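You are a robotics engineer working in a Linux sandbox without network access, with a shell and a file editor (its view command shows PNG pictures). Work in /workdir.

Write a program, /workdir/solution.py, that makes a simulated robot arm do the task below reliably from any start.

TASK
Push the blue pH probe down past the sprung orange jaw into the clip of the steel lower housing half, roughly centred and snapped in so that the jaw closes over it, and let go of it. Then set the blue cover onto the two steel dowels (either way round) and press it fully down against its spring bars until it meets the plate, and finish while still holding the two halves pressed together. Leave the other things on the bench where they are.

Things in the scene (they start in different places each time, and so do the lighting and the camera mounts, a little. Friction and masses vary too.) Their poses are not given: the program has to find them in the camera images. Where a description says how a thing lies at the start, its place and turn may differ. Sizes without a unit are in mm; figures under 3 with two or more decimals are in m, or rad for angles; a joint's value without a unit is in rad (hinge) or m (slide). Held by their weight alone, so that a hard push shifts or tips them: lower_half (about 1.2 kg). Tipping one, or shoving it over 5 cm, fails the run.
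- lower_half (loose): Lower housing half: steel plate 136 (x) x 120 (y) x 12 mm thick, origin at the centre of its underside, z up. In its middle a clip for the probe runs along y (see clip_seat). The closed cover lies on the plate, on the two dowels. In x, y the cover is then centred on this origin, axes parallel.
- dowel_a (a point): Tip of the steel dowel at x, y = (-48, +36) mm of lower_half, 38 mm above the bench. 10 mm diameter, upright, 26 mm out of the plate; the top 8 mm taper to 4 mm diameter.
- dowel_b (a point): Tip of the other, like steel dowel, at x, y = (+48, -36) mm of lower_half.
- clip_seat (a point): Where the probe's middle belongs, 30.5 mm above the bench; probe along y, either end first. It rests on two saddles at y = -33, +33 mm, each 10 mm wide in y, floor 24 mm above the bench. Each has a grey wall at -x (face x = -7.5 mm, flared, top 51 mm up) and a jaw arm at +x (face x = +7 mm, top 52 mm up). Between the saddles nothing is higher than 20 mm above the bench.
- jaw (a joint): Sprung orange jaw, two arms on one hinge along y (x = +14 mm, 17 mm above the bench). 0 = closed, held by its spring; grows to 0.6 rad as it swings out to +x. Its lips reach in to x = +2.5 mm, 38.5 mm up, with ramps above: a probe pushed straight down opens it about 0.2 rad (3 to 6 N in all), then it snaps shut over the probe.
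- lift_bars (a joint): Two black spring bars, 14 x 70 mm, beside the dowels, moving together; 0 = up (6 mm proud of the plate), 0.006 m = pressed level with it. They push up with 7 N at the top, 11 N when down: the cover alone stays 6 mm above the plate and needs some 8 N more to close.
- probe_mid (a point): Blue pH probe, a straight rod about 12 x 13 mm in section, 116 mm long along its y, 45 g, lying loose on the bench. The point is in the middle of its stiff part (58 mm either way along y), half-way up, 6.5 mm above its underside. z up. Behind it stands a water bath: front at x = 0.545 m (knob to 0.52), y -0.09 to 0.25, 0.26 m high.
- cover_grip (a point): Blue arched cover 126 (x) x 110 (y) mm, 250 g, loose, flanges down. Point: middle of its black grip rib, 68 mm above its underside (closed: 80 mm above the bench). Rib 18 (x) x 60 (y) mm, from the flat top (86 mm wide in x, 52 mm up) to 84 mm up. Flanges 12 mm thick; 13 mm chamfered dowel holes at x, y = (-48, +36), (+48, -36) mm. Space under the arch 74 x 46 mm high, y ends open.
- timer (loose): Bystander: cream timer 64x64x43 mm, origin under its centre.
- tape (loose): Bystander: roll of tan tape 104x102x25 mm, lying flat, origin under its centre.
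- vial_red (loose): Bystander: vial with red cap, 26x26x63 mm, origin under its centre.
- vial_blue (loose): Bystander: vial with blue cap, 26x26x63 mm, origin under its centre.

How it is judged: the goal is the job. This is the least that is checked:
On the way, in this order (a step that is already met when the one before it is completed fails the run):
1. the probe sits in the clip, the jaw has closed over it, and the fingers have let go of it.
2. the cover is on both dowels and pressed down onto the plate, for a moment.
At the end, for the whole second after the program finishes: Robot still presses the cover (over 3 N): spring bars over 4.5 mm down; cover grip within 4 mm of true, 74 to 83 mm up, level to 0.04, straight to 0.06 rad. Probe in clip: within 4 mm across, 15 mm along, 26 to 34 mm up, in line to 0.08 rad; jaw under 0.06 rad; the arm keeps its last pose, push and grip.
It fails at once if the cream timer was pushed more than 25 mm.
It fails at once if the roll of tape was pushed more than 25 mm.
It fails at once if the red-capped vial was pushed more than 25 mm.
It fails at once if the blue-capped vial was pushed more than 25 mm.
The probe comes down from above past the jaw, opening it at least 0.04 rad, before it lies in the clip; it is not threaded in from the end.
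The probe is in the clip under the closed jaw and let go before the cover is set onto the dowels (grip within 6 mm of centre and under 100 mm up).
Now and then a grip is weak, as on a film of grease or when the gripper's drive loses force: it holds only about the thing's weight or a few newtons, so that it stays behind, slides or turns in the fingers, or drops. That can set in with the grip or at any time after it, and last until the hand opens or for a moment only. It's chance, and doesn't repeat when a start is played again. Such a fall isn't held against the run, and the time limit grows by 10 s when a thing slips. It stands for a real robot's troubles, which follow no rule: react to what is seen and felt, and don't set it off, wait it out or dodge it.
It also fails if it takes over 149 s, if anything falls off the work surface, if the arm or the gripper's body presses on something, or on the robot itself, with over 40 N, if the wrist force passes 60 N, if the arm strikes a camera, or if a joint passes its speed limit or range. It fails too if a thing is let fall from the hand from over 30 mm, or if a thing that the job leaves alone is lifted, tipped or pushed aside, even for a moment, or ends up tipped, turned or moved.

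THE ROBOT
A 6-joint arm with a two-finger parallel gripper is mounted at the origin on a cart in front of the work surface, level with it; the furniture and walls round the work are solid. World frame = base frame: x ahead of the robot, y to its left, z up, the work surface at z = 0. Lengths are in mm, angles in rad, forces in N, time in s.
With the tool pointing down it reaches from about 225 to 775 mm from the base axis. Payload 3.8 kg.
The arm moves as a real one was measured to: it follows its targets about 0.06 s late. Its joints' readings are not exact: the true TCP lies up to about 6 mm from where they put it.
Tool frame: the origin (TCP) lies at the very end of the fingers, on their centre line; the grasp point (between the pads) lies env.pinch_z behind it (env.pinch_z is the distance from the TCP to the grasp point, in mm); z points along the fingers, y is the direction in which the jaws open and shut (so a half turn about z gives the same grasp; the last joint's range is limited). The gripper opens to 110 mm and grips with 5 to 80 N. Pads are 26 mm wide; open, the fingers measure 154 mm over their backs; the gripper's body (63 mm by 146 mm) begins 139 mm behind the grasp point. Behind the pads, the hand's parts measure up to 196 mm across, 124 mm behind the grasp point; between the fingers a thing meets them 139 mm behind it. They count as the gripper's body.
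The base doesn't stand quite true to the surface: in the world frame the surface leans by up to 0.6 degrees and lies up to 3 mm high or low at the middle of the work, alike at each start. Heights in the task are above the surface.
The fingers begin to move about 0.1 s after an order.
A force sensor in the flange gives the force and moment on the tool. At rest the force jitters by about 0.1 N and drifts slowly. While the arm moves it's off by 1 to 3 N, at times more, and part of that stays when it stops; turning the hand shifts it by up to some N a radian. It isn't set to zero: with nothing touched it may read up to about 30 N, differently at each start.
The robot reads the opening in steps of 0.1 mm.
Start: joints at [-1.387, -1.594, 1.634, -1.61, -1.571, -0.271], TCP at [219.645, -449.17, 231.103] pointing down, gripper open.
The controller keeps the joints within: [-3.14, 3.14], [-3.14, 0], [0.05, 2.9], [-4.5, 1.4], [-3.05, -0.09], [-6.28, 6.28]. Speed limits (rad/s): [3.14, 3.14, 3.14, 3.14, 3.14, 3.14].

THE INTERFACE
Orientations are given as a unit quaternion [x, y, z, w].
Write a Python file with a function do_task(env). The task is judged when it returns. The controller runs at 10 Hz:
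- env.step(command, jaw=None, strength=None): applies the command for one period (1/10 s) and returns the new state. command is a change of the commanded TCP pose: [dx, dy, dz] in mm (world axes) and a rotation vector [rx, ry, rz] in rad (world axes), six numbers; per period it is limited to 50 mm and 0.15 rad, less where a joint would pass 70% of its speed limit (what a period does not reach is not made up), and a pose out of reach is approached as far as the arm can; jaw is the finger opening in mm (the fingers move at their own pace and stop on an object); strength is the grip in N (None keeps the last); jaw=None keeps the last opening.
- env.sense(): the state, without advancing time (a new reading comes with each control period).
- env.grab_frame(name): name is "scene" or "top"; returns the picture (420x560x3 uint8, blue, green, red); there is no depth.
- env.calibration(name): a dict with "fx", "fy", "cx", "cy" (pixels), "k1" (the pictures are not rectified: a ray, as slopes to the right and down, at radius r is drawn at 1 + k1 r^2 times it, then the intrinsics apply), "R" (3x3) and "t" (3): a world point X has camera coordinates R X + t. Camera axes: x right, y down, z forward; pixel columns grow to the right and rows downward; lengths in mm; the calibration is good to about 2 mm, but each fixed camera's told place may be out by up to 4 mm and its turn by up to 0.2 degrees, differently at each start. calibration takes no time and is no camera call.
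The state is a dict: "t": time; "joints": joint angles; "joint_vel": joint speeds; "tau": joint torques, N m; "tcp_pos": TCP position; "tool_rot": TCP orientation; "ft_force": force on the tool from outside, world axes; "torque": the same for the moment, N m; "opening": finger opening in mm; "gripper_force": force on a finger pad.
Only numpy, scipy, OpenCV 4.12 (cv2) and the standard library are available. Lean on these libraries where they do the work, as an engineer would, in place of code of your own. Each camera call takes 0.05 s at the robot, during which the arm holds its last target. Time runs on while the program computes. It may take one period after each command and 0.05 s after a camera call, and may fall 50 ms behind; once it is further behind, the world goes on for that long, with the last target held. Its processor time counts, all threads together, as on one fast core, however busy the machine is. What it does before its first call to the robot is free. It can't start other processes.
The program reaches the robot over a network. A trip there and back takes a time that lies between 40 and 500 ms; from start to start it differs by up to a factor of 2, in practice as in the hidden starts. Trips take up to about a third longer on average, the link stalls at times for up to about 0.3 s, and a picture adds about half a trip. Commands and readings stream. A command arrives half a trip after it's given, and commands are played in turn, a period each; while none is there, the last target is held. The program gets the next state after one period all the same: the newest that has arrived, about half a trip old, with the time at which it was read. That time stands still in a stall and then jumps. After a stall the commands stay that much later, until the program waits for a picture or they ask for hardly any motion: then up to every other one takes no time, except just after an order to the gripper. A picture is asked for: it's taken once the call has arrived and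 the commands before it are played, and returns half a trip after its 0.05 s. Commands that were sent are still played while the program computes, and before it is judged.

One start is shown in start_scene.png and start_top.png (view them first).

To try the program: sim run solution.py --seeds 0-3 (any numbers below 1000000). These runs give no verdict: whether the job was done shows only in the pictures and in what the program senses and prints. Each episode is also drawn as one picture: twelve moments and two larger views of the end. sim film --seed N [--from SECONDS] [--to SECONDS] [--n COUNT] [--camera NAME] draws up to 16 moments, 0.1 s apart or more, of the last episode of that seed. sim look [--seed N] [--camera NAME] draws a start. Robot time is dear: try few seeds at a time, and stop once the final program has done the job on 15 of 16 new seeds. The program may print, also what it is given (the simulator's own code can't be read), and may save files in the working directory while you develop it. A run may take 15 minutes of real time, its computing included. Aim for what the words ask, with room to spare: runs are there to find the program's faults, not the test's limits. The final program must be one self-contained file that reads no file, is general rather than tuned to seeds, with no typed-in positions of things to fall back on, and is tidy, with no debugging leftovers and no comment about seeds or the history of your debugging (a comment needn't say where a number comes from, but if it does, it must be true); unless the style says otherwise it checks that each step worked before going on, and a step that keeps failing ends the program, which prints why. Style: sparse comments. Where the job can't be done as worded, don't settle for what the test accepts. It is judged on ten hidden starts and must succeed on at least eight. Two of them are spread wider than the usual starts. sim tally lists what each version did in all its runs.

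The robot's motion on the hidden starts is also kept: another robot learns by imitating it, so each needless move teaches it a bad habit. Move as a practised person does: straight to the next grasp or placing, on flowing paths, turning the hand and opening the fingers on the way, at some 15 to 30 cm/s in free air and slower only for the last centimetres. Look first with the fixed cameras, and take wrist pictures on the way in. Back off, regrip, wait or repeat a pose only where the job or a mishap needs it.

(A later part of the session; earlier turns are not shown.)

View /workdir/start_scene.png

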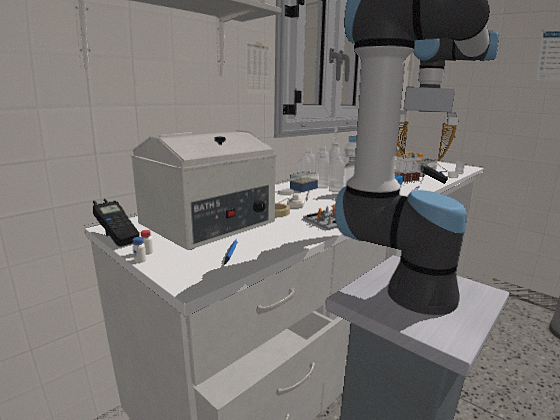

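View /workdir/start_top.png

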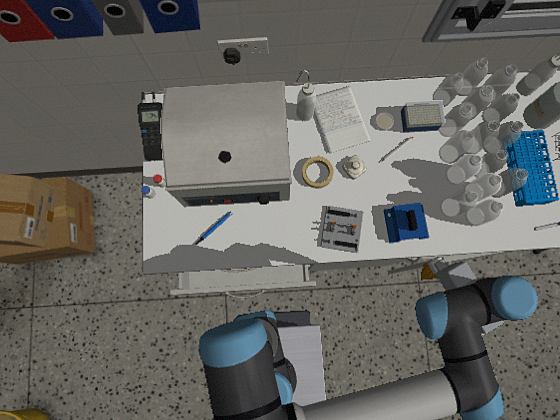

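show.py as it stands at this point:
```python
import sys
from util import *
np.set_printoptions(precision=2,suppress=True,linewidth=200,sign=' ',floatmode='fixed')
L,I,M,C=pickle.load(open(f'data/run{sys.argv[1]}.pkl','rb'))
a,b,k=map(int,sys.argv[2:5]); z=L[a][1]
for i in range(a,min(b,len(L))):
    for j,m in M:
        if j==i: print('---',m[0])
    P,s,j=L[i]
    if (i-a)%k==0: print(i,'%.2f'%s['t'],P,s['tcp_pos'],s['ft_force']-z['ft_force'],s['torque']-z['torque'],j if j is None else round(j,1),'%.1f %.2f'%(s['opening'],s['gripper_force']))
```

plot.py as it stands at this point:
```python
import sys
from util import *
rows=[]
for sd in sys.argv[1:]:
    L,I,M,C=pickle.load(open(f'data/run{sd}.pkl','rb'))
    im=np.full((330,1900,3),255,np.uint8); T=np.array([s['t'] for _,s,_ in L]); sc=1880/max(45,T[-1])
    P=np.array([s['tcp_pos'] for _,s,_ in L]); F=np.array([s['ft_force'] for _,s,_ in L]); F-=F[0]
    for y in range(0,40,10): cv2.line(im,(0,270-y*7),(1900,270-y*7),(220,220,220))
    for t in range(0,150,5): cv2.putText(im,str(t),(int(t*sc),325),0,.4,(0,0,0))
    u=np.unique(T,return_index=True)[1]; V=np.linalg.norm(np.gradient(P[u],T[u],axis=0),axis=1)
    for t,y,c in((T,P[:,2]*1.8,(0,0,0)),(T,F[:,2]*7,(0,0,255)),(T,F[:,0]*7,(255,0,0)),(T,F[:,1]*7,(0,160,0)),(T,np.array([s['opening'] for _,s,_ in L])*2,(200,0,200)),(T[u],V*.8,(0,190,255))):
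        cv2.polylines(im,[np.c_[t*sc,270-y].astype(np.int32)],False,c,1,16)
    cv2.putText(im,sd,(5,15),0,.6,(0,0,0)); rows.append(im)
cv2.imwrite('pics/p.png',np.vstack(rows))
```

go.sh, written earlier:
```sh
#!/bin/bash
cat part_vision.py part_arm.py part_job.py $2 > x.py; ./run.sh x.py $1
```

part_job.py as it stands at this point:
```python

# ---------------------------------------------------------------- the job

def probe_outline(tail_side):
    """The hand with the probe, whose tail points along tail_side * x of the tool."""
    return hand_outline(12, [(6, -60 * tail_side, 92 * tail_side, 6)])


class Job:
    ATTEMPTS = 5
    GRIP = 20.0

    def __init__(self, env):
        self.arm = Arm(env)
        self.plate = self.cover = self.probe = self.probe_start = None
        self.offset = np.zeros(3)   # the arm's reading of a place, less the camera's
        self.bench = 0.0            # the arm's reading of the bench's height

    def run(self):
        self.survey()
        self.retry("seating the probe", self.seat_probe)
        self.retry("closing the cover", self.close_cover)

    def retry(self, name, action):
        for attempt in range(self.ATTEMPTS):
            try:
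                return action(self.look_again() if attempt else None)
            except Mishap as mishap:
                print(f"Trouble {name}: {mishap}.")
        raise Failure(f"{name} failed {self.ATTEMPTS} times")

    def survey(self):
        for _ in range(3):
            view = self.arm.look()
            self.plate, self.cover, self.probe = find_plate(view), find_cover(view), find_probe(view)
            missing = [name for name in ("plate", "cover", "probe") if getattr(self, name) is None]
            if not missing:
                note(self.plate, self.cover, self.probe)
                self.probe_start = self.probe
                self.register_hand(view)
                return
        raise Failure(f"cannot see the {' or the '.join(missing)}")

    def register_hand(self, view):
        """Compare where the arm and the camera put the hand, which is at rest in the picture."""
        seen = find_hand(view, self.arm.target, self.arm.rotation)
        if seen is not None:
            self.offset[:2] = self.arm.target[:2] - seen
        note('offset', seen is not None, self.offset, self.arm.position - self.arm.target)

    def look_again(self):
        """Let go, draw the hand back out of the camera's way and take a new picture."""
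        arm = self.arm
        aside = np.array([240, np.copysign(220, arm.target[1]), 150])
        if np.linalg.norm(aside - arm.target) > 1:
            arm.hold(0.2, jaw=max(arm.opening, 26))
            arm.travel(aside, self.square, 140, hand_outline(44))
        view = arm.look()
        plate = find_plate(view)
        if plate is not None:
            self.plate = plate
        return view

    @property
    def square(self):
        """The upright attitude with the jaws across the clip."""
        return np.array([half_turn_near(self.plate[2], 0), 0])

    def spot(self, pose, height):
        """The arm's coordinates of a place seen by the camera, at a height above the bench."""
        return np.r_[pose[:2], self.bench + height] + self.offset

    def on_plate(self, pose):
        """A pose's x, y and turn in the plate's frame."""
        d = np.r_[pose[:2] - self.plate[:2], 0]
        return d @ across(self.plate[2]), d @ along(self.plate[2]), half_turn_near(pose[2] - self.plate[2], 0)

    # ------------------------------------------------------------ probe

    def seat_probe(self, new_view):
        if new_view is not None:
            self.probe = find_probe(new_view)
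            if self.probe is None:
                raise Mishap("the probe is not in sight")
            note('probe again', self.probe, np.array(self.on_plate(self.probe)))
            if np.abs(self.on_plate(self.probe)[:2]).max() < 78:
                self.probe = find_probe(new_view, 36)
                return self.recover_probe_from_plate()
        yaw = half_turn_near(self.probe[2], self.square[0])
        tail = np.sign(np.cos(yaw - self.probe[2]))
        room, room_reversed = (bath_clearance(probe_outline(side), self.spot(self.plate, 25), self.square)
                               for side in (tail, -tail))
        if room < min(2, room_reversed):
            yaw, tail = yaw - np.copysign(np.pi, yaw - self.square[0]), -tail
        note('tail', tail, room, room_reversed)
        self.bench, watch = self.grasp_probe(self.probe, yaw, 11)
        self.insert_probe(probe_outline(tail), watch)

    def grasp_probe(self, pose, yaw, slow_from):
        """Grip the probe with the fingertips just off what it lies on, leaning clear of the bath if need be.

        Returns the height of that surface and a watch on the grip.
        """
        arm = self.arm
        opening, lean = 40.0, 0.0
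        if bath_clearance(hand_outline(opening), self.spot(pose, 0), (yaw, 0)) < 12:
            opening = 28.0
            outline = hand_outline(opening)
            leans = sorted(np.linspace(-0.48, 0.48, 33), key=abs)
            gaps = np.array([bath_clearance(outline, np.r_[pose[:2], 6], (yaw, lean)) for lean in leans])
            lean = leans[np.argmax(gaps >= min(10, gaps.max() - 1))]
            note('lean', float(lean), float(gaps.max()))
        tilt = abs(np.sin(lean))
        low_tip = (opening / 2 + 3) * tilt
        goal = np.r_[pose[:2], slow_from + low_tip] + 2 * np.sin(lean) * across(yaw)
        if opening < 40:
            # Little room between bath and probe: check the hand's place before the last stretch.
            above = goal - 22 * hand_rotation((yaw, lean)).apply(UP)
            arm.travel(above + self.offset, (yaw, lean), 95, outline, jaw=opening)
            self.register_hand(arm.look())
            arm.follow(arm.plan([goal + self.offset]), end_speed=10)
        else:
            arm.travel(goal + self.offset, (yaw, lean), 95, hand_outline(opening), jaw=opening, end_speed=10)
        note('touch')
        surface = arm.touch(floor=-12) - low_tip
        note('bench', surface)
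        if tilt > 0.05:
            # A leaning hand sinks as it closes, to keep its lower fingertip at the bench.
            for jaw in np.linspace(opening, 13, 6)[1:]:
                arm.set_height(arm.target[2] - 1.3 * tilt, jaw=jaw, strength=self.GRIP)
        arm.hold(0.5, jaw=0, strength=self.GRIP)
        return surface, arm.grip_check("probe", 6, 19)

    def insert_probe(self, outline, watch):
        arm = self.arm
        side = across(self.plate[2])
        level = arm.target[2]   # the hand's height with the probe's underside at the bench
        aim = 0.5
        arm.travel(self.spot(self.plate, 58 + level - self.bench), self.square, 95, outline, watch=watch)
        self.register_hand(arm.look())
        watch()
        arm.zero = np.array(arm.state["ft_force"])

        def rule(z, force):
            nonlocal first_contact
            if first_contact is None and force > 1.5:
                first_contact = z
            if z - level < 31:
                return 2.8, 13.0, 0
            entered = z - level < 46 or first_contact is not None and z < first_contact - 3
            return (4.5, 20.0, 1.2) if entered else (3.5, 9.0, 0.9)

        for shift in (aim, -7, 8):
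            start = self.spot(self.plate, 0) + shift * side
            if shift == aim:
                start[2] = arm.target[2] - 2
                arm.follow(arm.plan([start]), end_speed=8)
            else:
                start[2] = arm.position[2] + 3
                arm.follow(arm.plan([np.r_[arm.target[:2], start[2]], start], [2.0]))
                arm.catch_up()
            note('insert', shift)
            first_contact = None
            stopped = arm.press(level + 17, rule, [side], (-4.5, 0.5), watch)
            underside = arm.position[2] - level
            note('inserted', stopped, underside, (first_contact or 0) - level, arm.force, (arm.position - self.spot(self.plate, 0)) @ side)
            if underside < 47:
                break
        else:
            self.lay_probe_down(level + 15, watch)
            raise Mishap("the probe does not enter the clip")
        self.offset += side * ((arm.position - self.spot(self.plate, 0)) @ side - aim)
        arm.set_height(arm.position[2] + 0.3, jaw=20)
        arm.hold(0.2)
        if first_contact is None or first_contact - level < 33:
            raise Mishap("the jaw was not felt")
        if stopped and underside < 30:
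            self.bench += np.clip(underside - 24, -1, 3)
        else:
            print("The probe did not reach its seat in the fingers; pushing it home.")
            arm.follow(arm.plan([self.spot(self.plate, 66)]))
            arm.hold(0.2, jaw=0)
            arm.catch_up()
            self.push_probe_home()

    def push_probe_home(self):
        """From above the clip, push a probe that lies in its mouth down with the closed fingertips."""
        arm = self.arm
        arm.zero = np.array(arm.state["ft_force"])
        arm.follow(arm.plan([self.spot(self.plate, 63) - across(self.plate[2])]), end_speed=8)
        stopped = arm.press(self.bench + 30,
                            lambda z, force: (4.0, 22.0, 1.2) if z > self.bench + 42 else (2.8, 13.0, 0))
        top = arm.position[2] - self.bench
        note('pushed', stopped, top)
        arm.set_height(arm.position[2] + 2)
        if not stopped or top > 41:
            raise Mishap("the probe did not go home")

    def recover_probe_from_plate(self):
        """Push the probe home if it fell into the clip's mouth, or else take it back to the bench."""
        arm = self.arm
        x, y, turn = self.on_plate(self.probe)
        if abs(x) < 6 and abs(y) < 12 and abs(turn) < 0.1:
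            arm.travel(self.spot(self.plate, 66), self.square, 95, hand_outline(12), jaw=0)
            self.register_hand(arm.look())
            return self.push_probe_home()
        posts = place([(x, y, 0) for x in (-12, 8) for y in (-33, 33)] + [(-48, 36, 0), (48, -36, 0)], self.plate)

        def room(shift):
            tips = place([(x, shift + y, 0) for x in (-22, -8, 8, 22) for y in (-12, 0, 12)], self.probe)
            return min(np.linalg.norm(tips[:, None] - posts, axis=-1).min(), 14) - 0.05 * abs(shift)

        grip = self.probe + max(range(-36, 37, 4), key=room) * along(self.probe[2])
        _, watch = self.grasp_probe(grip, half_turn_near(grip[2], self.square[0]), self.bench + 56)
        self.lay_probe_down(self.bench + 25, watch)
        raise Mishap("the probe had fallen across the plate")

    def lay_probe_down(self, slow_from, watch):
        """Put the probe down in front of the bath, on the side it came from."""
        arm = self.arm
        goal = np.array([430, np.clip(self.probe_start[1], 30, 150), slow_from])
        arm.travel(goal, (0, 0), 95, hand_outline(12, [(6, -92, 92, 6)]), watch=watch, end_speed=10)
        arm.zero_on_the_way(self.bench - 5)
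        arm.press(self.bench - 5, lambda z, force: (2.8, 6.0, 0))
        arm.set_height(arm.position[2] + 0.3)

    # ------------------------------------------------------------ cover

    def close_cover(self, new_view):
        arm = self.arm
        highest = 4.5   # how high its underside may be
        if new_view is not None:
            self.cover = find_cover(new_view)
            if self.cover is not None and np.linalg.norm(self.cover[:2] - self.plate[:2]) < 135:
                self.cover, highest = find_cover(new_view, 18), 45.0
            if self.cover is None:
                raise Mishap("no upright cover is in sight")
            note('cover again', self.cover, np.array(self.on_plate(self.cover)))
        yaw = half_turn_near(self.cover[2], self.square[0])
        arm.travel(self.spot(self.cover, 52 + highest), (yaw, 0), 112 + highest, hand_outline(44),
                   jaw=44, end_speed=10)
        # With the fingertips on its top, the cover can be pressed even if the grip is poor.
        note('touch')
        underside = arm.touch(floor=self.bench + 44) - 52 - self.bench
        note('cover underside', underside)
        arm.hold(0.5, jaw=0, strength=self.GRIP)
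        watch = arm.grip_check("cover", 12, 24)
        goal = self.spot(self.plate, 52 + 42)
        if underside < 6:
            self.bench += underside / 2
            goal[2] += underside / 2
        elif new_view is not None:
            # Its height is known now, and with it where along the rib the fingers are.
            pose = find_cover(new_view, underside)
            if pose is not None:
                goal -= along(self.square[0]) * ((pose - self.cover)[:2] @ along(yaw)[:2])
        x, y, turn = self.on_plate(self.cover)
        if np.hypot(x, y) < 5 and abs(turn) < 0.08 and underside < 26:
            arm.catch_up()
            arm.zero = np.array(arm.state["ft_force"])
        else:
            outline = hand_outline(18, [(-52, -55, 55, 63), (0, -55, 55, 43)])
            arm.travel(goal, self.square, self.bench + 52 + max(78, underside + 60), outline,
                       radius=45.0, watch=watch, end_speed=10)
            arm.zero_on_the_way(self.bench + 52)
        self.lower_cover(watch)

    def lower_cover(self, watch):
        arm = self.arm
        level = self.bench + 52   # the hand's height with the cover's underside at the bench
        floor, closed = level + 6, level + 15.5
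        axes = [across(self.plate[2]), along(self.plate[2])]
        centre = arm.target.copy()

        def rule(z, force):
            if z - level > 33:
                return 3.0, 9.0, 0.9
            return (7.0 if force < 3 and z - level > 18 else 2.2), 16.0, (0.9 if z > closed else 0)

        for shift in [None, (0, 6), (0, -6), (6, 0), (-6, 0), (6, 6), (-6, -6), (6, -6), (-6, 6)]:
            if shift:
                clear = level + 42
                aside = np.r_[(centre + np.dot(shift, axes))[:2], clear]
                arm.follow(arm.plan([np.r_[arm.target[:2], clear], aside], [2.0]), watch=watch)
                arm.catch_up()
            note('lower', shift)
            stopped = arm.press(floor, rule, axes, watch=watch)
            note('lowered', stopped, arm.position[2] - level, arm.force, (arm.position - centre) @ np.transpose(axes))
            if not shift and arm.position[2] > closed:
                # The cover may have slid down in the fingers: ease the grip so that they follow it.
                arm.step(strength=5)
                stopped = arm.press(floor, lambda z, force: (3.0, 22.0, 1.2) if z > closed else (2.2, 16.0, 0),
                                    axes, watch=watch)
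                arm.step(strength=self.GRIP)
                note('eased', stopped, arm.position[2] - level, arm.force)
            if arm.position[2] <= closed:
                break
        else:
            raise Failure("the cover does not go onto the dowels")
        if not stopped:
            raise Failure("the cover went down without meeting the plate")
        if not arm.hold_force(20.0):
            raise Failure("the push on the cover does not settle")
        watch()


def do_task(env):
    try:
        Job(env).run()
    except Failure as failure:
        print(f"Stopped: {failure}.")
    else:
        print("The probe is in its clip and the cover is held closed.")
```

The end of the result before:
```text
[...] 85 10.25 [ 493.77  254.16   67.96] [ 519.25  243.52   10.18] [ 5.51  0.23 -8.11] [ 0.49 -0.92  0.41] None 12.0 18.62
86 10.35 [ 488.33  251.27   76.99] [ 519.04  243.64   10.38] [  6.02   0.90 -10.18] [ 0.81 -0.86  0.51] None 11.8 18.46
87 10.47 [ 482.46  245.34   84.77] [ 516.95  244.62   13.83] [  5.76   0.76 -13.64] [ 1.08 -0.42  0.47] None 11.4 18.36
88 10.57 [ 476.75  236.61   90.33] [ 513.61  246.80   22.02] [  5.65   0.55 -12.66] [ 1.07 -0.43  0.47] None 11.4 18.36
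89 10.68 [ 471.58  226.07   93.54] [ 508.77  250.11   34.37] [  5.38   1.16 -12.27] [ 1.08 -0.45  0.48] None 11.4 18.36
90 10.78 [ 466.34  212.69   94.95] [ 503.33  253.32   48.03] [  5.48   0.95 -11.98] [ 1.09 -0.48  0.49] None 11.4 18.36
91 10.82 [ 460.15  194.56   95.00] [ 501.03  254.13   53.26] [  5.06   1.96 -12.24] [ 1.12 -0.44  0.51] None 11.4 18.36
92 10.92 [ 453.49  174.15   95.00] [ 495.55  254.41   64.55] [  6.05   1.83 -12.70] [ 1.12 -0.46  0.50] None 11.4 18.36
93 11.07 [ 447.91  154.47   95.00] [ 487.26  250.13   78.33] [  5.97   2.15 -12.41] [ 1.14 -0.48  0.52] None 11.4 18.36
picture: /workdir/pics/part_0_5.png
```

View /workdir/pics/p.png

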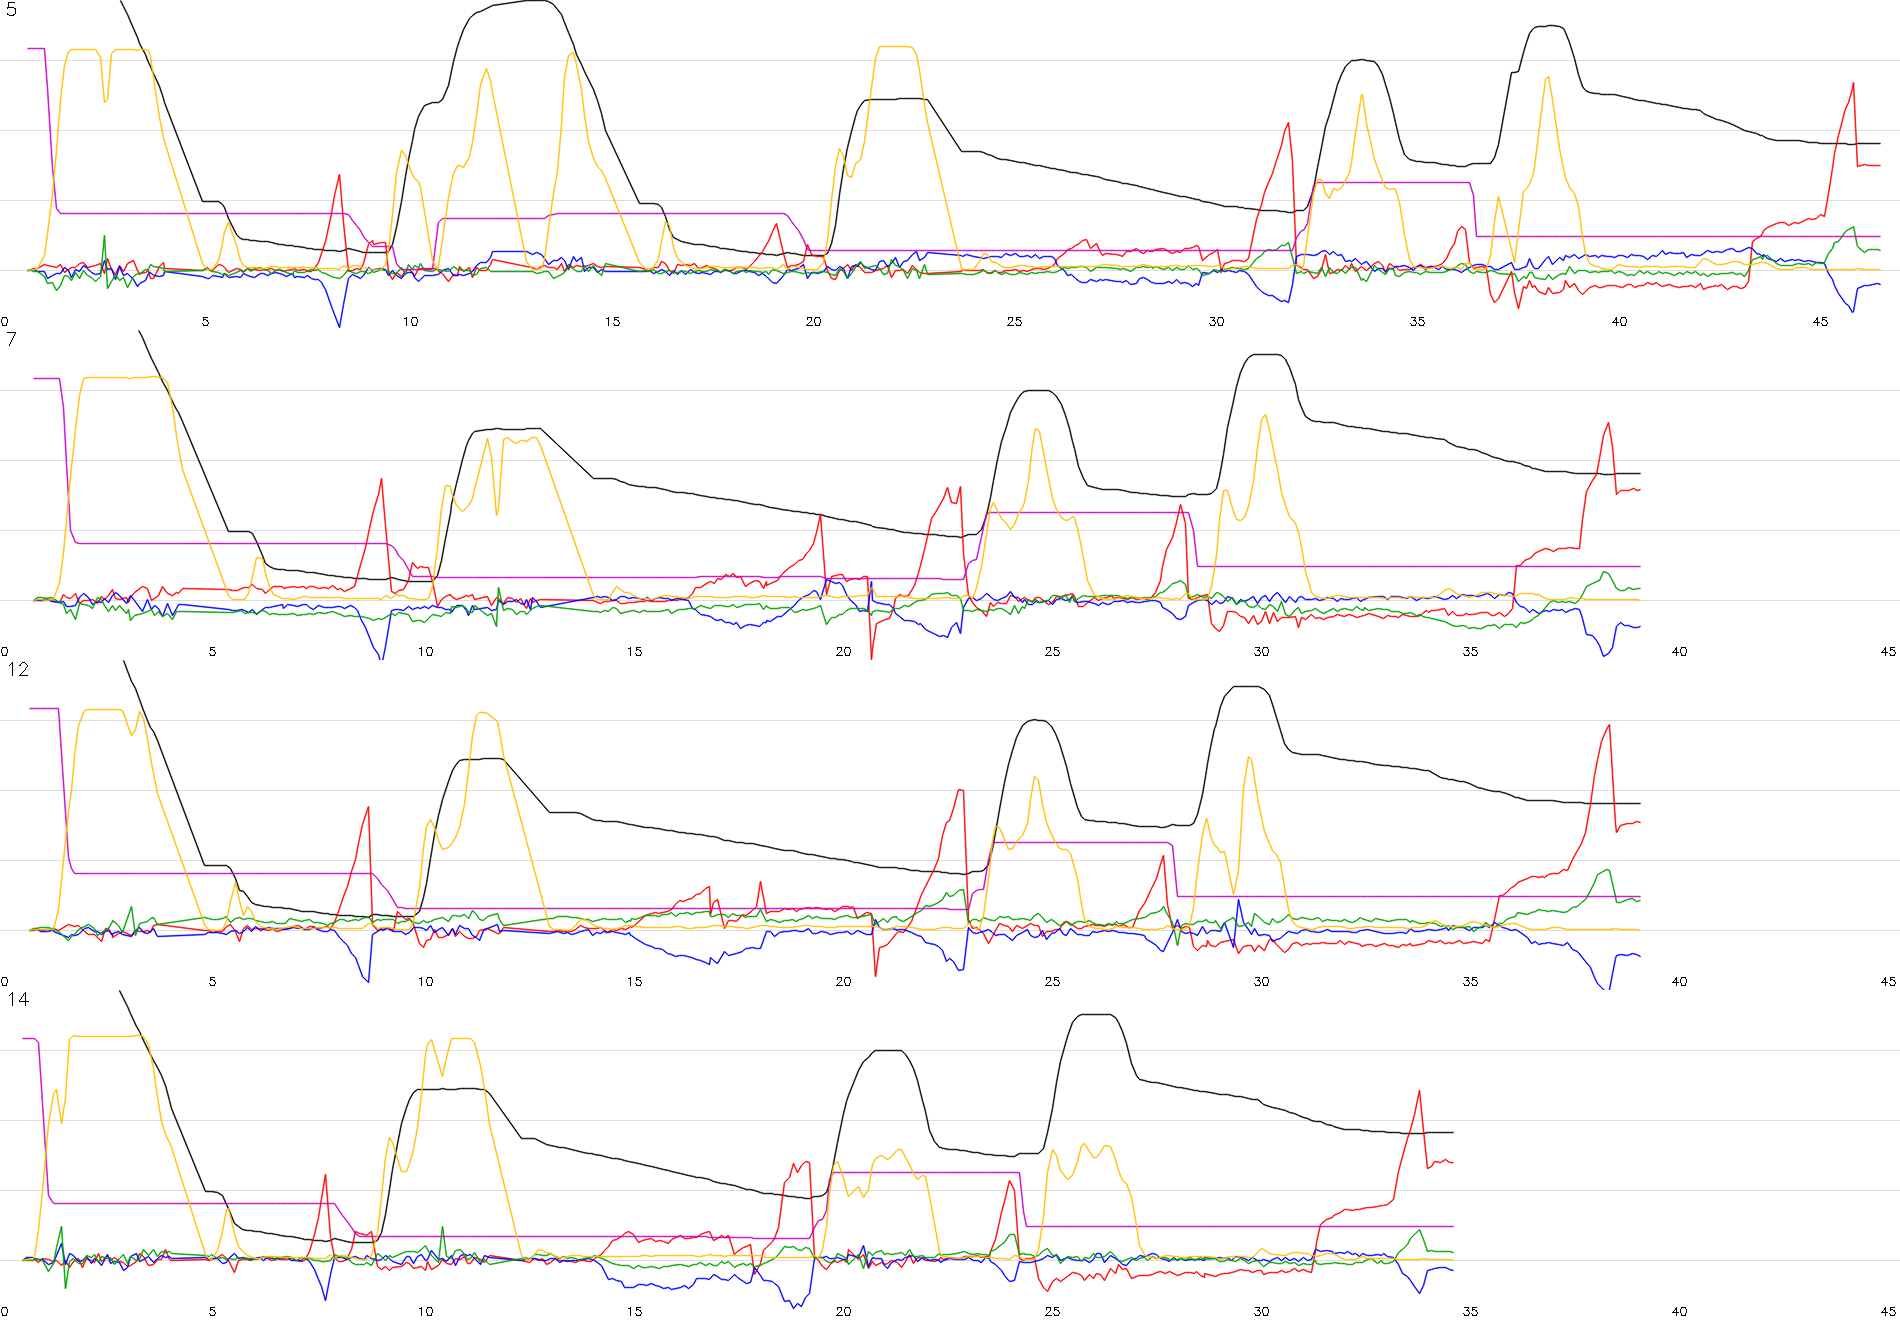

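```bash
cd /workdir; python3 - <<'E'
s=open('part_job.py').read()
s=s.replace('''            for jaw in np.linspace(opening, 13, 6)[1:]:
                arm.set_height(arm.target[2] - 1.3 * tilt, jaw=jaw, strength=self.GRIP)
''','''            high = arm.target[2]
            for jaw, ease in zip(np.linspace(opening, 13, 6)[1:], (0, 0, 0, 0.4, 0.9)):
                arm.set_height(high - (opening - jaw) / 2 * tilt - ease, jaw=jaw, strength=self.GRIP)
''').replace("2 * np.sin(lean) * across(yaw)","7 * np.sin(lean) * across(yaw)")
s=s.replace("np.r_[pose[:2], 6], (yaw, lean)","np.r_[pose[:2], 6] + self.offset, (yaw, lean)").replace("min(10, gaps.max() - 1)","min(9, gaps.max() - 2)")
open('part_job.py','w').write(s)
E
./go.sh 5,7,14 | grep -v route; for s in 5 7 14; do python3 show.py $s 74 86 1; echo; done
cat > inj.py <<'E'

_step=Arm.step; FAULTS=[]; _st=dict(n=0,jaw=None,w=None)
def step(self,target=None,attitude=None,jaw=None,strength=None):
    if jaw is not None: _st['jaw']=jaw; _st['n']=0
    if FAULTS and _st['n']==0 and FAULTS[0][0](self,JOB[0]):
        _,_st['w'],_st['n']=FAULTS.pop(0); note('INJECT',self.target); _st['n']+=1
    if _st['n']>0:
        _st['n']-=1; jaw=_st['w'] if _st['n'] else _st['jaw']
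    _step(self,target,attitude,jaw,strength)
Arm.step=step
JOB=[]; _run=Job.run
def run(self): JOB.append(self); _run(self)
Job.run=run
probe=lambda a:8<a.opening<13 and a.state['gripper_force']>5
cover=lambda a:15<a.opening<19 and a.state['gripper_force']>3
dist=lambda a,j:np.linalg.norm(a.target[:2]-j.plate[:2])
E
(cat inj.py; cat <<'E'
FAULTS+=[(lambda a,j:probe(a) and a.target[1]<0,16,3),(lambda a,j:probe(a) and a.target[2]<60 and dist(a,j)<12,14,3),
 (lambda a,j:cover(a) and a.target[2]>125,24,4),(lambda a,j:cover(a) and a.target[2]<105 and dist(a,j)<15,24,4)]
E
) > f1.py; ./go.sh 0 f1.py | grep -v route
```

```text
seed 5: ran (37.8 s, 0.06 s of it while the program computed)
  peaks (forces smoothed over 0.04 s; joint_speed as a share of its limit): {'wrist_N': 28.51, 'joint_speed': 0.39}
  printed:
    [0 0.6] [ 481.31 -260.83   -0.15] [ 537.92 -450.14    0.39] [520.69 225.2   -0.05]
    [0 0.6] offset True [ 3.56 -2.16  0.  ] [0. 0. 0.]
    [0 0.6] tail 1.0 92.25 123.17
    [0 0.6] lean 0.45 9.89
    [36 4.9] offset True [0.48 4.9  0.  ] [-0.01 -0.01 -0.03]
    [41 5.4] touch
    [68 8.1] bench 4.28
    [110 13.1] offset True [4.04 1.25 0.  ] [-0.03  0.02 -0.06]
    [113 13.4] insert 0.5
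    [184 20.5] inserted True 26.44 47.67 [-5.51  2.96 13.61] 0.35
    [211 23.2] touch
    [231 25.2] cover underside -0.12
    [266 28.6] lower None
    [327 34.8] lowered True 11.64 [-4.81  3.73 18.83] [0.06 0.16]
    [339 36.0] held [-3.25  2.93 18.1 ] 70.31
    The probe is in its clip and the cover is held closed.
    LOG r_1799214914823954440
seed 7: ran (40.47 s, 0.06 s of it while the program computed)
  peaks (forces smoothed over 0.04 s; joint_speed as a share of its limit): {'wrist_N': 28.44, 'joint_speed': 0.53}
  printed:
    [0 0.7] [ 476.31 -175.81   -0.19] [ 537.68 -378.45    0.54] [518.05 240.28  -0.58]
    [0 0.7] offset True [ 2.3  -0.49  0.  ] [0. 0. 0.]
    [0 0.7] tail 1.0 43.04 56.79
    [0 0.7] lean 0.42 8.45
    [37 5.3] offset True [0.39 3.65 0.  ] [-0.   -0.01 -0.01]
    [42 5.8] touch
    [70 8.7] bench 4.7
    [111 13.7] offset True [1.84 1.6  0.  ] [-0.04  0.02 -0.05]
    [113 13.9] insert 0.5
    [197 22.3] inserted True 25.15 49.84 [-4.14  2.51 13.48] 1.23
    [226 25.2] touch
    [246 27.2] cover underside 0.46
    [282 30.8] lower None
    [348 37.4] lowered True 12.1 [-4.7   3.08 17.5 ] [ 0.16 -0.95]
    [360 38.6] held [-2.52  2.08 17.37] 70.15
    The probe is in its clip and the cover is held closed.
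    LOG r_1799214920634374268
seed 14: ran (36.36 s, 0.07 s of it while the program computed)
  peaks (forces smoothed over 0.04 s; joint_speed as a share of its limit): {'wrist_N': 28.15, 'joint_speed': 0.56}
  printed:
    [0 0.4] [ 434.38 -250.83    0.25] [ 549.45 -399.8     2.17] [514.52 246.18   2.41]
    [0 0.4] offset True [ 3.2  -4.15  0.  ] [0. 0. 0.]
    [0 0.4] tail -1.0 124.09 124.09
    [0 0.4] lean 0.42 10.35
    [37 4.8] offset True [ 2.62 -1.33  0.  ] [-0.01 -0.01 -0.03]
    [42 5.3] touch
    [65 7.6] bench 4.67
    [107 12.4] offset True [ 3.41 -2.9   0.  ] [-0.05  0.04 -0.09]
    [109 12.7] insert 0.5
    [177 19.4] inserted True 25.15 49.03 [-5.49  1.61 14.27] -0.08
    [206 22.3] touch
    [223 24.0] cover underside 0.56
    [258 27.5] lower None
    [316 33.3] lowered True 12.47 [-3.49  1.67 16.26] [ 0.55 -0.48]
    [329 34.7] held [-4.1   2.05 17.94] 70.52
    The probe is in its clip and the cover is held closed.
    LOG r_1799214915371719026
seed 5 drawn, picture: /workdir/pics/film_30_5.png
seed 7 drawn, picture: /workdir/pics/film_30_7.png
seed 14 drawn, picture: /workdir/pics/film_30_14.png
3 run
74 8.85 [ 524.21  229.95    8.01] [ 524.23  229.97   11.32] [ 0.00  0.00  0.00] [ 0.00  0.00  0.00] 0 25.4 0.11
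75 8.94 [ 524.21  229.95    8.01] [ 524.22  229.95   10.67] [-0.28  0.36 -0.15] [-0.00 -0.01 -0.00] 0 22.5 0.14
76 9.02 [ 524.21  229.95    8.01] [ 524.23  229.96   10.11] [-0.31  0.39 -0.23] [-0.00 -0.01 -0.00] 0 19.9 0.08
77 9.14 [ 524.21  229.95    8.01] [ 524.28  230.00    8.90] [-2.54  0.32  4.25] [-0.04  0.20 -0.03] 0 16.5 2.24
--- route
78 9.24 [ 523.06  230.01   10.39] [ 524.47  230.03    8.45] [-1.92  0.47  6.03] [-0.10 -0.21 -0.02] None 13.6 7.25
79 9.28 [ 519.68  230.18   17.40] [ 524.57  230.04    8.53] [-1.06  0.40  5.20] [-0.09 -0.39  0.00] None 12.4 19.84
80 9.47 [ 514.02  230.46   29.13] [ 524.58  230.04    8.54] [-0.91  0.94  4.96] [-0.07 -0.34  0.01] None 12.4 19.83
81 9.57 [ 506.97  230.76   43.74] [ 524.58  230.04    8.54] [-1.03  0.70  5.00] [-0.07 -0.35  0.01] None 12.4 19.83
82 9.64 [ 500.56  229.60   56.81] [ 524.58  230.04    8.54] [-1.04  0.41  5.10] [-0.07 -0.35  0.01] None 12.4 19.83
83 9.74 [ 494.78  226.14   68.22] [ 524.11  230.02    9.31] [ 0.95  0.28  0.95] [-0.01 -0.34  0.01] None 12.0 18.28
84 9.85 [ 489.50  219.93   78.18] [ 521.42  229.99   13.19] [ 0.29  0.26 -1.10] [ 0.01  0.04 -0.00] None 11.7 18.33
85 9.96 [ 485.55  212.12   85.16] [ 516.62  230.24   23.09] [-0.05  0.87 -1.82] [ 0.03  0.01 -0.00] None 11.7 18.33

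74 9.13 [ 520.82  242.37    8.18] [ 521.31  242.43   10.66] [ 0.00  0.00  0.00] [ 0.00  0.00  0.00] 13.0 28.0 8.09
75 9.23 [ 520.82  242.37    8.18] [ 521.21  242.41   11.00] [ 2.77  0.33 -6.78] [ 0.47 -0.25  0.21] 0 28.0 5.05
76 9.38 [ 520.82  242.37    8.18] [ 520.94  242.43   11.97] [  7.75   0.88 -16.34] [ 1.38 -0.93  0.64] 0 27.2 0.00
77 9.46 [ 520.82  242.37    8.18] [ 520.84  242.39   11.33] [  7.91   0.72 -16.51] [ 1.40 -0.92  0.65] 0 25.4 0.07
78 9.55 [ 520.82  242.37    8.18] [ 520.82  242.37   10.72] [  7.89   1.13 -15.97] [ 1.41 -0.91  0.65] 0 22.5 0.10
79 9.65 [ 520.82  242.37    8.18] [ 520.84  242.38    9.97] [  7.34   1.08 -15.22] [ 1.41 -0.89  0.65] 0 19.6 0.43
--- route
80 9.78 [ 519.91  242.97   10.62] [ 520.92  242.52    8.76] [  6.01   2.26 -12.20] [ 1.41 -0.79  0.62] None 15.0 2.62
81 9.88 [ 517.18  244.76   17.94] [ 521.11  242.48    8.63] [ 6.62  0.92 -9.93] [ 0.99 -1.08  0.58] None 12.3 19.81
82 9.98 [ 512.62  247.75   30.14] [ 521.15  242.47    8.68] [  6.74   0.99 -11.05] [ 1.10 -1.04  0.60] None 12.3 19.86
83 10.07 [ 506.84  251.37   45.57] [ 521.15  242.47    8.68] [  6.57   1.03 -10.79] [ 1.11 -1.05  0.60] None 12.3 19.86
84 10.17 [ 501.70  252.69   58.60] [ 521.15  242.47    8.67] [  6.90   0.80 -11.01] [ 1.10 -1.05  0.60] None 12.3 19.86
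85 10.25 [ 497.14  251.45   69.28] [ 521.15  242.47    8.68] [  6.55   1.27 -10.96] [ 1.10 -1.05  0.61] None 12.3 19.86

74 8.62 [ 519.26  242.95    8.14] [ 519.49  243.14    8.59] [ 0.00  0.00  0.00] [ 0.00  0.00  0.00] 0 13.4 7.02
--- route
75 8.72 [ 518.43  243.69   10.64] [ 519.58  243.10    8.66] [ 0.87 -0.00 -0.28] [-0.03 -0.17  0.05] None 12.3 19.89
76 8.78 [ 515.99  245.89   18.00] [ 519.58  243.10    8.67] [ 0.77 -0.51 -0.28] [-0.02 -0.18  0.05] None 12.3 19.89
77 8.91 [ 511.90  249.56   30.30] [ 519.58  243.10    8.66] [ 0.80 -0.38 -0.42] [-0.02 -0.17  0.06] None 12.3 19.89
78 9.03 [ 506.74  253.99   45.77] [ 519.58  243.10    8.66] [ 0.73 -0.32 -0.35] [-0.03 -0.18  0.05] None 12.3 19.89
79 9.13 [ 501.78  255.99   60.01] [ 518.98  243.41    9.69] [ 3.47 -1.01 -6.82] [ 0.25 -0.30  0.14] None 11.7 18.38
80 9.23 [ 497.13  254.46   72.39] [ 516.98  244.70   14.16] [ 2.68 -1.74 -7.70] [ 0.31 -0.16  0.13] None 11.7 18.35
81 9.33 [ 493.39  249.77   81.36] [ 513.72  247.64   23.97] [ 2.92 -1.43 -7.69] [ 0.32 -0.17  0.13] None 11.7 18.35
82 9.40 [ 490.11  241.81   88.16] [ 510.81  250.28   32.90] [ 2.45 -1.72 -8.54] [ 0.31 -0.15  0.12] None 11.7 18.35
83 9.53 [ 487.30  230.43   92.69] [ 504.27  255.08   53.02] [ 3.23 -0.51 -7.56] [ 0.33 -0.18  0.12] None 11.7 18.35
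84 9.62 [ 485.10  216.37   94.77] [ 499.87  255.44   65.37] [ 2.52 -0.33 -7.27] [ 0.34 -0.17  0.14] None 11.7 18.35
85 9.73 [ 483.23  198.87   95.00] [ 495.32  252.20   77.11] [ 2.92 -0.65 -6.90] [ 0.34 -0.16  0.12] None 11.7 18.35

seed 0: ran (78.14 s, 0.17 s of it while the program computed)
  peaks (forces smoothed over 0.04 s; joint_speed as a share of its limit): {'wrist_N': 26.97, 'joint_speed': 0.48}
  printed:
    [0 0.7] [ 490.28 -268.03   -0.34] [ 469.14 -486.42    0.17] [413.57 267.     2.41]
    [0 0.7] offset True [ 0.64 -0.73  0.  ] [0. 0. 0.]
    [0 0.7] tail -1.0 126.58 94.59
    [37 4.4] touch
    [63 7.0] bench 5.69
    [87 9.3] INJECT [439.25 -20.02  95.  ]
    Trouble seating the probe: the probe is not in the fingers.
    [126 14.3] probe again [413.51 -60.31   2.75] [-141.81  170.15   -0.05]
    [126 14.3] tail -1.0 126.63 94.64
    [148 16.4] touch
    [173 18.9] bench 5.84
    [201 22.8] offset True [0.26 1.77 0.  ] [-0.04  0.03 -0.06]
    [203 22.9] insert 0.5
    [206 23.3] INJECT [ 491.47 -266.65   59.8 ]
    Trouble seating the probe: the probe is not in the fingers.
    [242 28.0] probe again [ 497.11 -274.78    2.8 ] [ 6.73 -4.33  0.  ]
    [259 30.8] offset True [0.35 1.94 0.  ] [-0.01 -0.   -0.  ]
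    [352 40.0] pushed True 35.4
    [378 42.7] touch
    [398 44.6] cover underside 1.16
    [410 45.8] INJECT [ 470.8  -472.1   126.28]
    Trouble closing the cover: the cover is not in the fingers.
    [445 50.4] cover again [ 475.45 -470.46    0.05] [  56.62 -195.64    0.4 ]
    [468 52.7] touch
    [488 54.6] cover underside 0.67
    [515 57.4] INJECT [ 489.06 -265.31  103.54]
    [524 58.3] lower None
    [570 62.8] lowered True 33.02 [ 0.35  1.4  17.48] [-0.16 -0.22]
    [679 73.8] eased True 10.89 [-5.14  2.8  17.37]
    [692 75.0] held [-2.06  0.45 11.62] 69.57
    [704 76.2] held [-2.61  1.37 14.11] 69.52
    The probe is in its clip and the cover is held closed.
    LOG r_1799214990952595710
seed 0 drawn, picture: /workdir/pics/film_31_0.png
1 run
```

```bash
cd /workdir; python3 show.py 5 140 194 2; echo; python3 show.py 7 170 208 2;  echo; python3 show.py 14 150 186 2; python3 plot.py 0 5
```

View /workdir/pics/p.png

```text
140 16.22 [ 485.85 -259.66   51.51] [ 485.54 -259.71   53.93] [ 0.00  0.00  0.00] [ 0.00  0.00  0.00] None 11.7 18.78
142 16.43 [ 485.85 -259.66   50.15] [ 485.51 -259.68   53.00] [ 0.53 -0.48 -1.52] [-0.08 -0.13  0.02] None 11.7 18.67
144 16.62 [ 485.85 -259.66   49.07] [ 485.49 -259.66   52.25] [ 0.18 -0.04 -1.44] [-0.06 -0.11  0.02] None 11.7 18.64
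146 16.81 [ 485.85 -259.66   48.16] [ 485.49 -259.66   51.43] [-0.03 -0.60 -0.72] [-0.06 -0.05  0.02] None 11.7 18.60
148 17.01 [ 485.85 -259.66   47.21] [ 485.46 -259.66   50.10] [-0.05  0.18 -0.37] [-0.06 -0.00  0.02] None 11.7 18.53
150 17.23 [ 485.45 -259.60   46.03] [ 485.46 -259.66   48.90] [-0.20 -0.09 -0.91] [-0.04  0.02  0.01] None 11.7 18.47
152 17.43 [ 485.45 -259.60   44.93] [ 485.50 -259.68   48.04] [ 0.09  0.10 -0.52] [-0.03 -0.07  0.01] None 11.7 18.47
154 17.62 [ 485.45 -259.60   43.99] [ 485.61 -259.71   47.21] [ 0.22  0.22  0.68] [ 0.04 -0.12  0.03] None 11.7 18.69
156 17.82 [ 485.45 -259.60   43.08] [ 485.55 -259.76   46.23] [ 2.67 -0.49  0.03] [-0.22 -1.02  0.04] None 11.5 18.41
158 17.98 [ 485.45 -259.60   42.17] [ 485.54 -259.76   45.36] [ 3.11 -0.62 -0.06] [-0.22 -1.03  0.03] None 11.5 18.35
160 18.22 [ 485.45 -259.60   41.17] [ 485.53 -259.75   44.20] [ 2.24 -0.93 -0.21] [-0.24 -0.97  0.04] None 11.5 18.32
162 18.42 [ 485.45 -259.60   40.23] [ 485.47 -259.74   43.26] [ 1.33 -0.37 -1.87] [-0.23 -0.58  0.04] None 10.9 18.66
164 18.60 [ 485.45 -259.60   39.18] [ 485.40 -259.69   42.33] [ 2.44 -0.32 -0.71] [-0.19 -0.79  0.04] None 10.9 18.78
166 18.82 [ 485.45 -259.60   38.22] [ 485.39 -259.70   41.27] [ 1.93 -0.27 -0.69] [-0.18 -0.72  0.05] None 10.9 18.78
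168 19.02 [ 485.45 -259.60   37.21] [ 485.36 -259.64   40.22] [ 2.36 -0.19 -1.75] [-0.19 -0.83  0.07] None 10.9 18.77
170 19.17 [ 485.45 -259.60   36.26] [ 485.32 -259.61   39.43] [ 1.39 -0.38 -1.42] [-0.10 -0.65  0.06] None 10.8 18.85
172 19.43 [ 485.45 -259.60   35.79] [ 485.34 -259.58   38.14] [ 6.53 -1.34 -8.42] [-0.56 -2.11  0.02] None 10.7 19.15
174 19.62 [ 485.63 -259.62   35.29] [ 485.29 -259.50   36.97] [ 2.88 -0.09 -3.96] [-0.18 -1.01  0.06] None 10.7 19.09
176 19.80 [ 485.63 -259.62   34.52] [ 485.31 -259.55   36.24] [ 3.07  0.11 -1.53] [-0.10 -0.83  0.04] None 10.7 19.13
178 20.03 [ 485.63 -259.62   33.74] [ 485.45 -259.54   35.57] [ 1.10  0.60  0.23] [ 0.16 -0.37  0.05] None 10.7 19.17
180 20.18 [ 485.63 -259.62   33.10] [ 485.48 -259.60   35.24] [-0.30  1.59  4.54] [ 0.51  0.11  0.05] None 10.7 19.38
182 20.43 [ 485.40 -259.59   32.67] [ 485.63 -259.75   34.77] [-1.29  2.08  8.79] [ 0.70  0.38  0.04] None 10.7 19.65
--- inserted
184 20.62 [ 485.40 -259.59   34.75] [ 485.72 -259.86   34.17] [-0.96  1.58  8.72] [ 0.55  0.24  0.04] 20 10.5 19.79
186 20.83 [ 485.40 -259.59   34.75] [ 485.66 -259.97   33.73] [-1.12  1.95 12.30] [ 0.63  0.31  0.04] None 10.4 19.93
--- route
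188 21.03 [ 485.40 -259.59   45.49] [ 485.70 -260.00   33.43] [-0.96  1.98 13.29] [ 0.64  0.34  0.04] 44 10.4 19.98
190 21.23 [ 485.73 -260.68   71.89] [ 485.47 -259.66   34.86] [ 4.05 -1.15 -3.31] [-0.30 -1.31 -0.01] 44 18.8 0.00
192 21.34 [ 487.82 -267.68   93.05] [ 485.41 -259.60   34.78] [ 4.25 -0.88 -3.29] [-0.30 -1.32 -0.01] 44 19.9 0.00

170 19.68 [ 479.09 -174.39   39.76] [ 479.07 -174.45   42.98] [ 0.00  0.00  0.00] [ 0.00  0.00  0.00] None 11.2 18.55
172 19.94 [ 479.09 -174.39   38.70] [ 479.07 -174.45   41.52] [-0.71 -0.53 -0.15] [ 0.03  0.24  0.00] None 11.2 18.56
174 20.10 [ 479.09 -174.39   37.60] [ 479.05 -174.45   40.94] [-0.70 -0.33  0.46] [ 0.04  0.25  0.00] None 11.2 18.56
176 20.30 [ 479.09 -174.39   36.81] [ 479.05 -174.45   40.27] [-0.51 -0.14  0.81] [ 0.05  0.29 -0.00] None 11.2 18.55
178 20.52 [ 479.09 -174.39   36.08] [ 479.02 -174.44   39.35] [-0.66 -0.57 -2.77] [-0.04  0.30  0.03] None 10.9 18.81
180 20.70 [ 479.09 -174.39   35.65] [ 478.93 -174.34   38.14] [-0.80 -0.42 -0.59] [ 0.15  0.31  0.04] None 10.8 18.98
182 20.86 [ 479.09 -174.39   35.29] [ 478.97 -174.33   37.32] [ 2.23 -1.07 -7.57] [-0.28 -0.51 -0.01] None 10.7 19.13
184 21.02 [ 479.09 -174.39   34.71] [ 478.93 -174.29   36.58] [ 1.23 -0.39 -4.43] [-0.08 -0.27  0.01] None 10.7 19.19
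186 21.32 [ 479.09 -174.39   33.93] [ 479.00 -174.35   35.60] [ 0.69 -0.94 -2.75] [-0.04 -0.16 -0.01] None 10.7 19.24
188 21.47 [ 479.09 -174.39   33.23] [ 479.01 -174.36   35.35] [ 0.43 -0.47 -2.34] [ 0.00 -0.10 -0.02] None 10.7 19.25
190 21.68 [ 479.09 -174.39   32.75] [ 479.04 -174.36   34.82] [ 0.37 -0.32 -0.74] [ 0.13  0.03 -0.01] None 10.7 19.28
192 21.92 [ 479.09 -174.39   32.25] [ 479.17 -174.45   34.26] [-2.53  1.61  7.50] [ 0.68  0.99 -0.00] None 10.7 19.57
194 22.02 [ 479.09 -174.39   31.71] [ 479.24 -174.51   34.00] [-2.64  1.63  8.72] [ 0.66  0.98  0.00] None 10.7 19.63
196 22.34 [ 479.09 -174.39   31.29] [ 479.34 -174.60   33.33] [-2.97  1.63 10.65] [ 0.66  1.11  0.00] None 10.4 19.87
--- inserted
198 22.52 [ 479.09 -174.39   33.63] [ 479.37 -174.64   33.06] [-2.68  1.65 11.92] [ 0.63  1.03  0.00] None 10.4 19.93
--- route
200 22.71 [ 479.09 -174.39   36.23] [ 479.45 -174.69   32.65] [-3.18  1.95 13.39] [ 0.75  1.27  0.00] 44 10.2 20.01
202 22.93 [ 479.09 -174.39   56.67] [ 479.51 -174.74   32.38] [-3.74  2.23 15.52] [ 0.84  1.45  0.01] 44 10.2 19.96
204 23.13 [ 480.07 -177.61   81.52] [ 479.17 -174.45   33.74] [ 1.12 -0.70 -2.42] [-0.08 -0.30 -0.03] 44 18.8 0.00
206 23.32 [ 482.74 -186.46   98.87] [ 478.99 -174.33   34.50] [ 1.02 -0.89 -3.69] [-0.08 -0.29 -0.03] 44 20.0 0.00

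150 16.85 [ 437.83 -253.72   41.61] [ 437.53 -253.98   44.78] [ 0.00  0.00  0.00] [ 0.00  0.00  0.00] None 11.7 18.30
152 17.04 [ 437.83 -253.72   40.67] [ 437.52 -253.99   43.67] [-0.32  0.23 -0.14] [-0.03  0.04  0.00] None 11.5 18.25
154 17.23 [ 437.83 -253.72   39.59] [ 437.49 -253.98   42.53] [-0.44  0.20 -0.45] [-0.02  0.10 -0.01] None 11.5 18.27
156 17.38 [ 437.83 -253.72   38.50] [ 437.47 -253.97   41.73] [-0.54  0.42 -0.57] [-0.05  0.12 -0.00] None 11.5 18.26
158 17.62 [ 437.83 -253.72   37.51] [ 437.45 -253.98   40.58] [-0.88  0.03 -0.06] [-0.03  0.23  0.01] None 11.5 18.25
160 17.86 [ 437.83 -253.72   36.47] [ 437.50 -253.86   39.23] [-0.25  0.35 -1.87] [ 0.11 -0.11  0.04] None 11.1 18.72
162 18.03 [ 437.83 -253.72   35.86] [ 437.47 -253.85   38.32] [-0.41  0.44 -1.28] [ 0.18  0.01  0.05] None 10.9 18.82
164 18.26 [ 437.83 -253.72   35.50] [ 437.52 -253.89   37.25] [-0.67  0.58 -0.03] [ 0.22  0.06  0.06] None 10.9 18.90
166 18.46 [ 437.83 -253.72   34.80] [ 437.51 -253.75   35.96] [ 1.38  0.38 -3.62] [ 0.09 -0.41  0.01] None 10.8 19.03
168 18.61 [ 437.83 -253.72   33.77] [ 437.51 -253.79   35.65] [ 0.47  0.74 -1.86] [ 0.22 -0.16  0.00] None 10.8 19.08
170 18.86 [ 437.83 -253.72   33.12] [ 437.57 -253.86   35.00] [ 0.09  1.07  0.31] [ 0.30 -0.06  0.01] None 10.8 19.12
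172 19.06 [ 437.83 -253.72   32.44] [ 437.61 -253.97   34.27] [-1.94  2.54  6.96] [ 0.76  0.66 -0.00] None 10.8 19.42
174 19.25 [ 437.46 -253.82   31.79] [ 437.70 -254.08   33.79] [-2.08  2.49  8.68] [ 0.78  0.66 -0.01] None 10.7 19.63
176 19.44 [ 437.46 -253.82   31.25] [ 437.82 -254.17   33.29] [-2.00  2.57 10.73] [ 0.79  0.70 -0.02] None 10.5 19.80
--- inserted
178 19.66 [ 437.46 -253.82   33.59] [ 437.75 -254.30   32.77] [-0.63  3.50 12.36] [ 1.00  0.20 -0.02] None 10.4 19.93
--- route
180 19.84 [ 437.46 -253.82   36.24] [ 437.73 -254.36   32.36] [-2.36  4.08 15.79] [ 1.26  0.72 -0.01] 44 10.4 20.01
182 20.02 [ 437.46 -253.83   57.07] [ 437.55 -253.92   33.65] [ 3.07  0.97 -2.93] [ 0.28 -1.16 -0.07] 44 17.7 0.00
184 20.26 [ 439.56 -256.54   81.74] [ 437.38 -253.75   35.09] [ 3.29  0.91 -3.49] [ 0.28 -1.15 -0.07] 44 21.6 0.00
```

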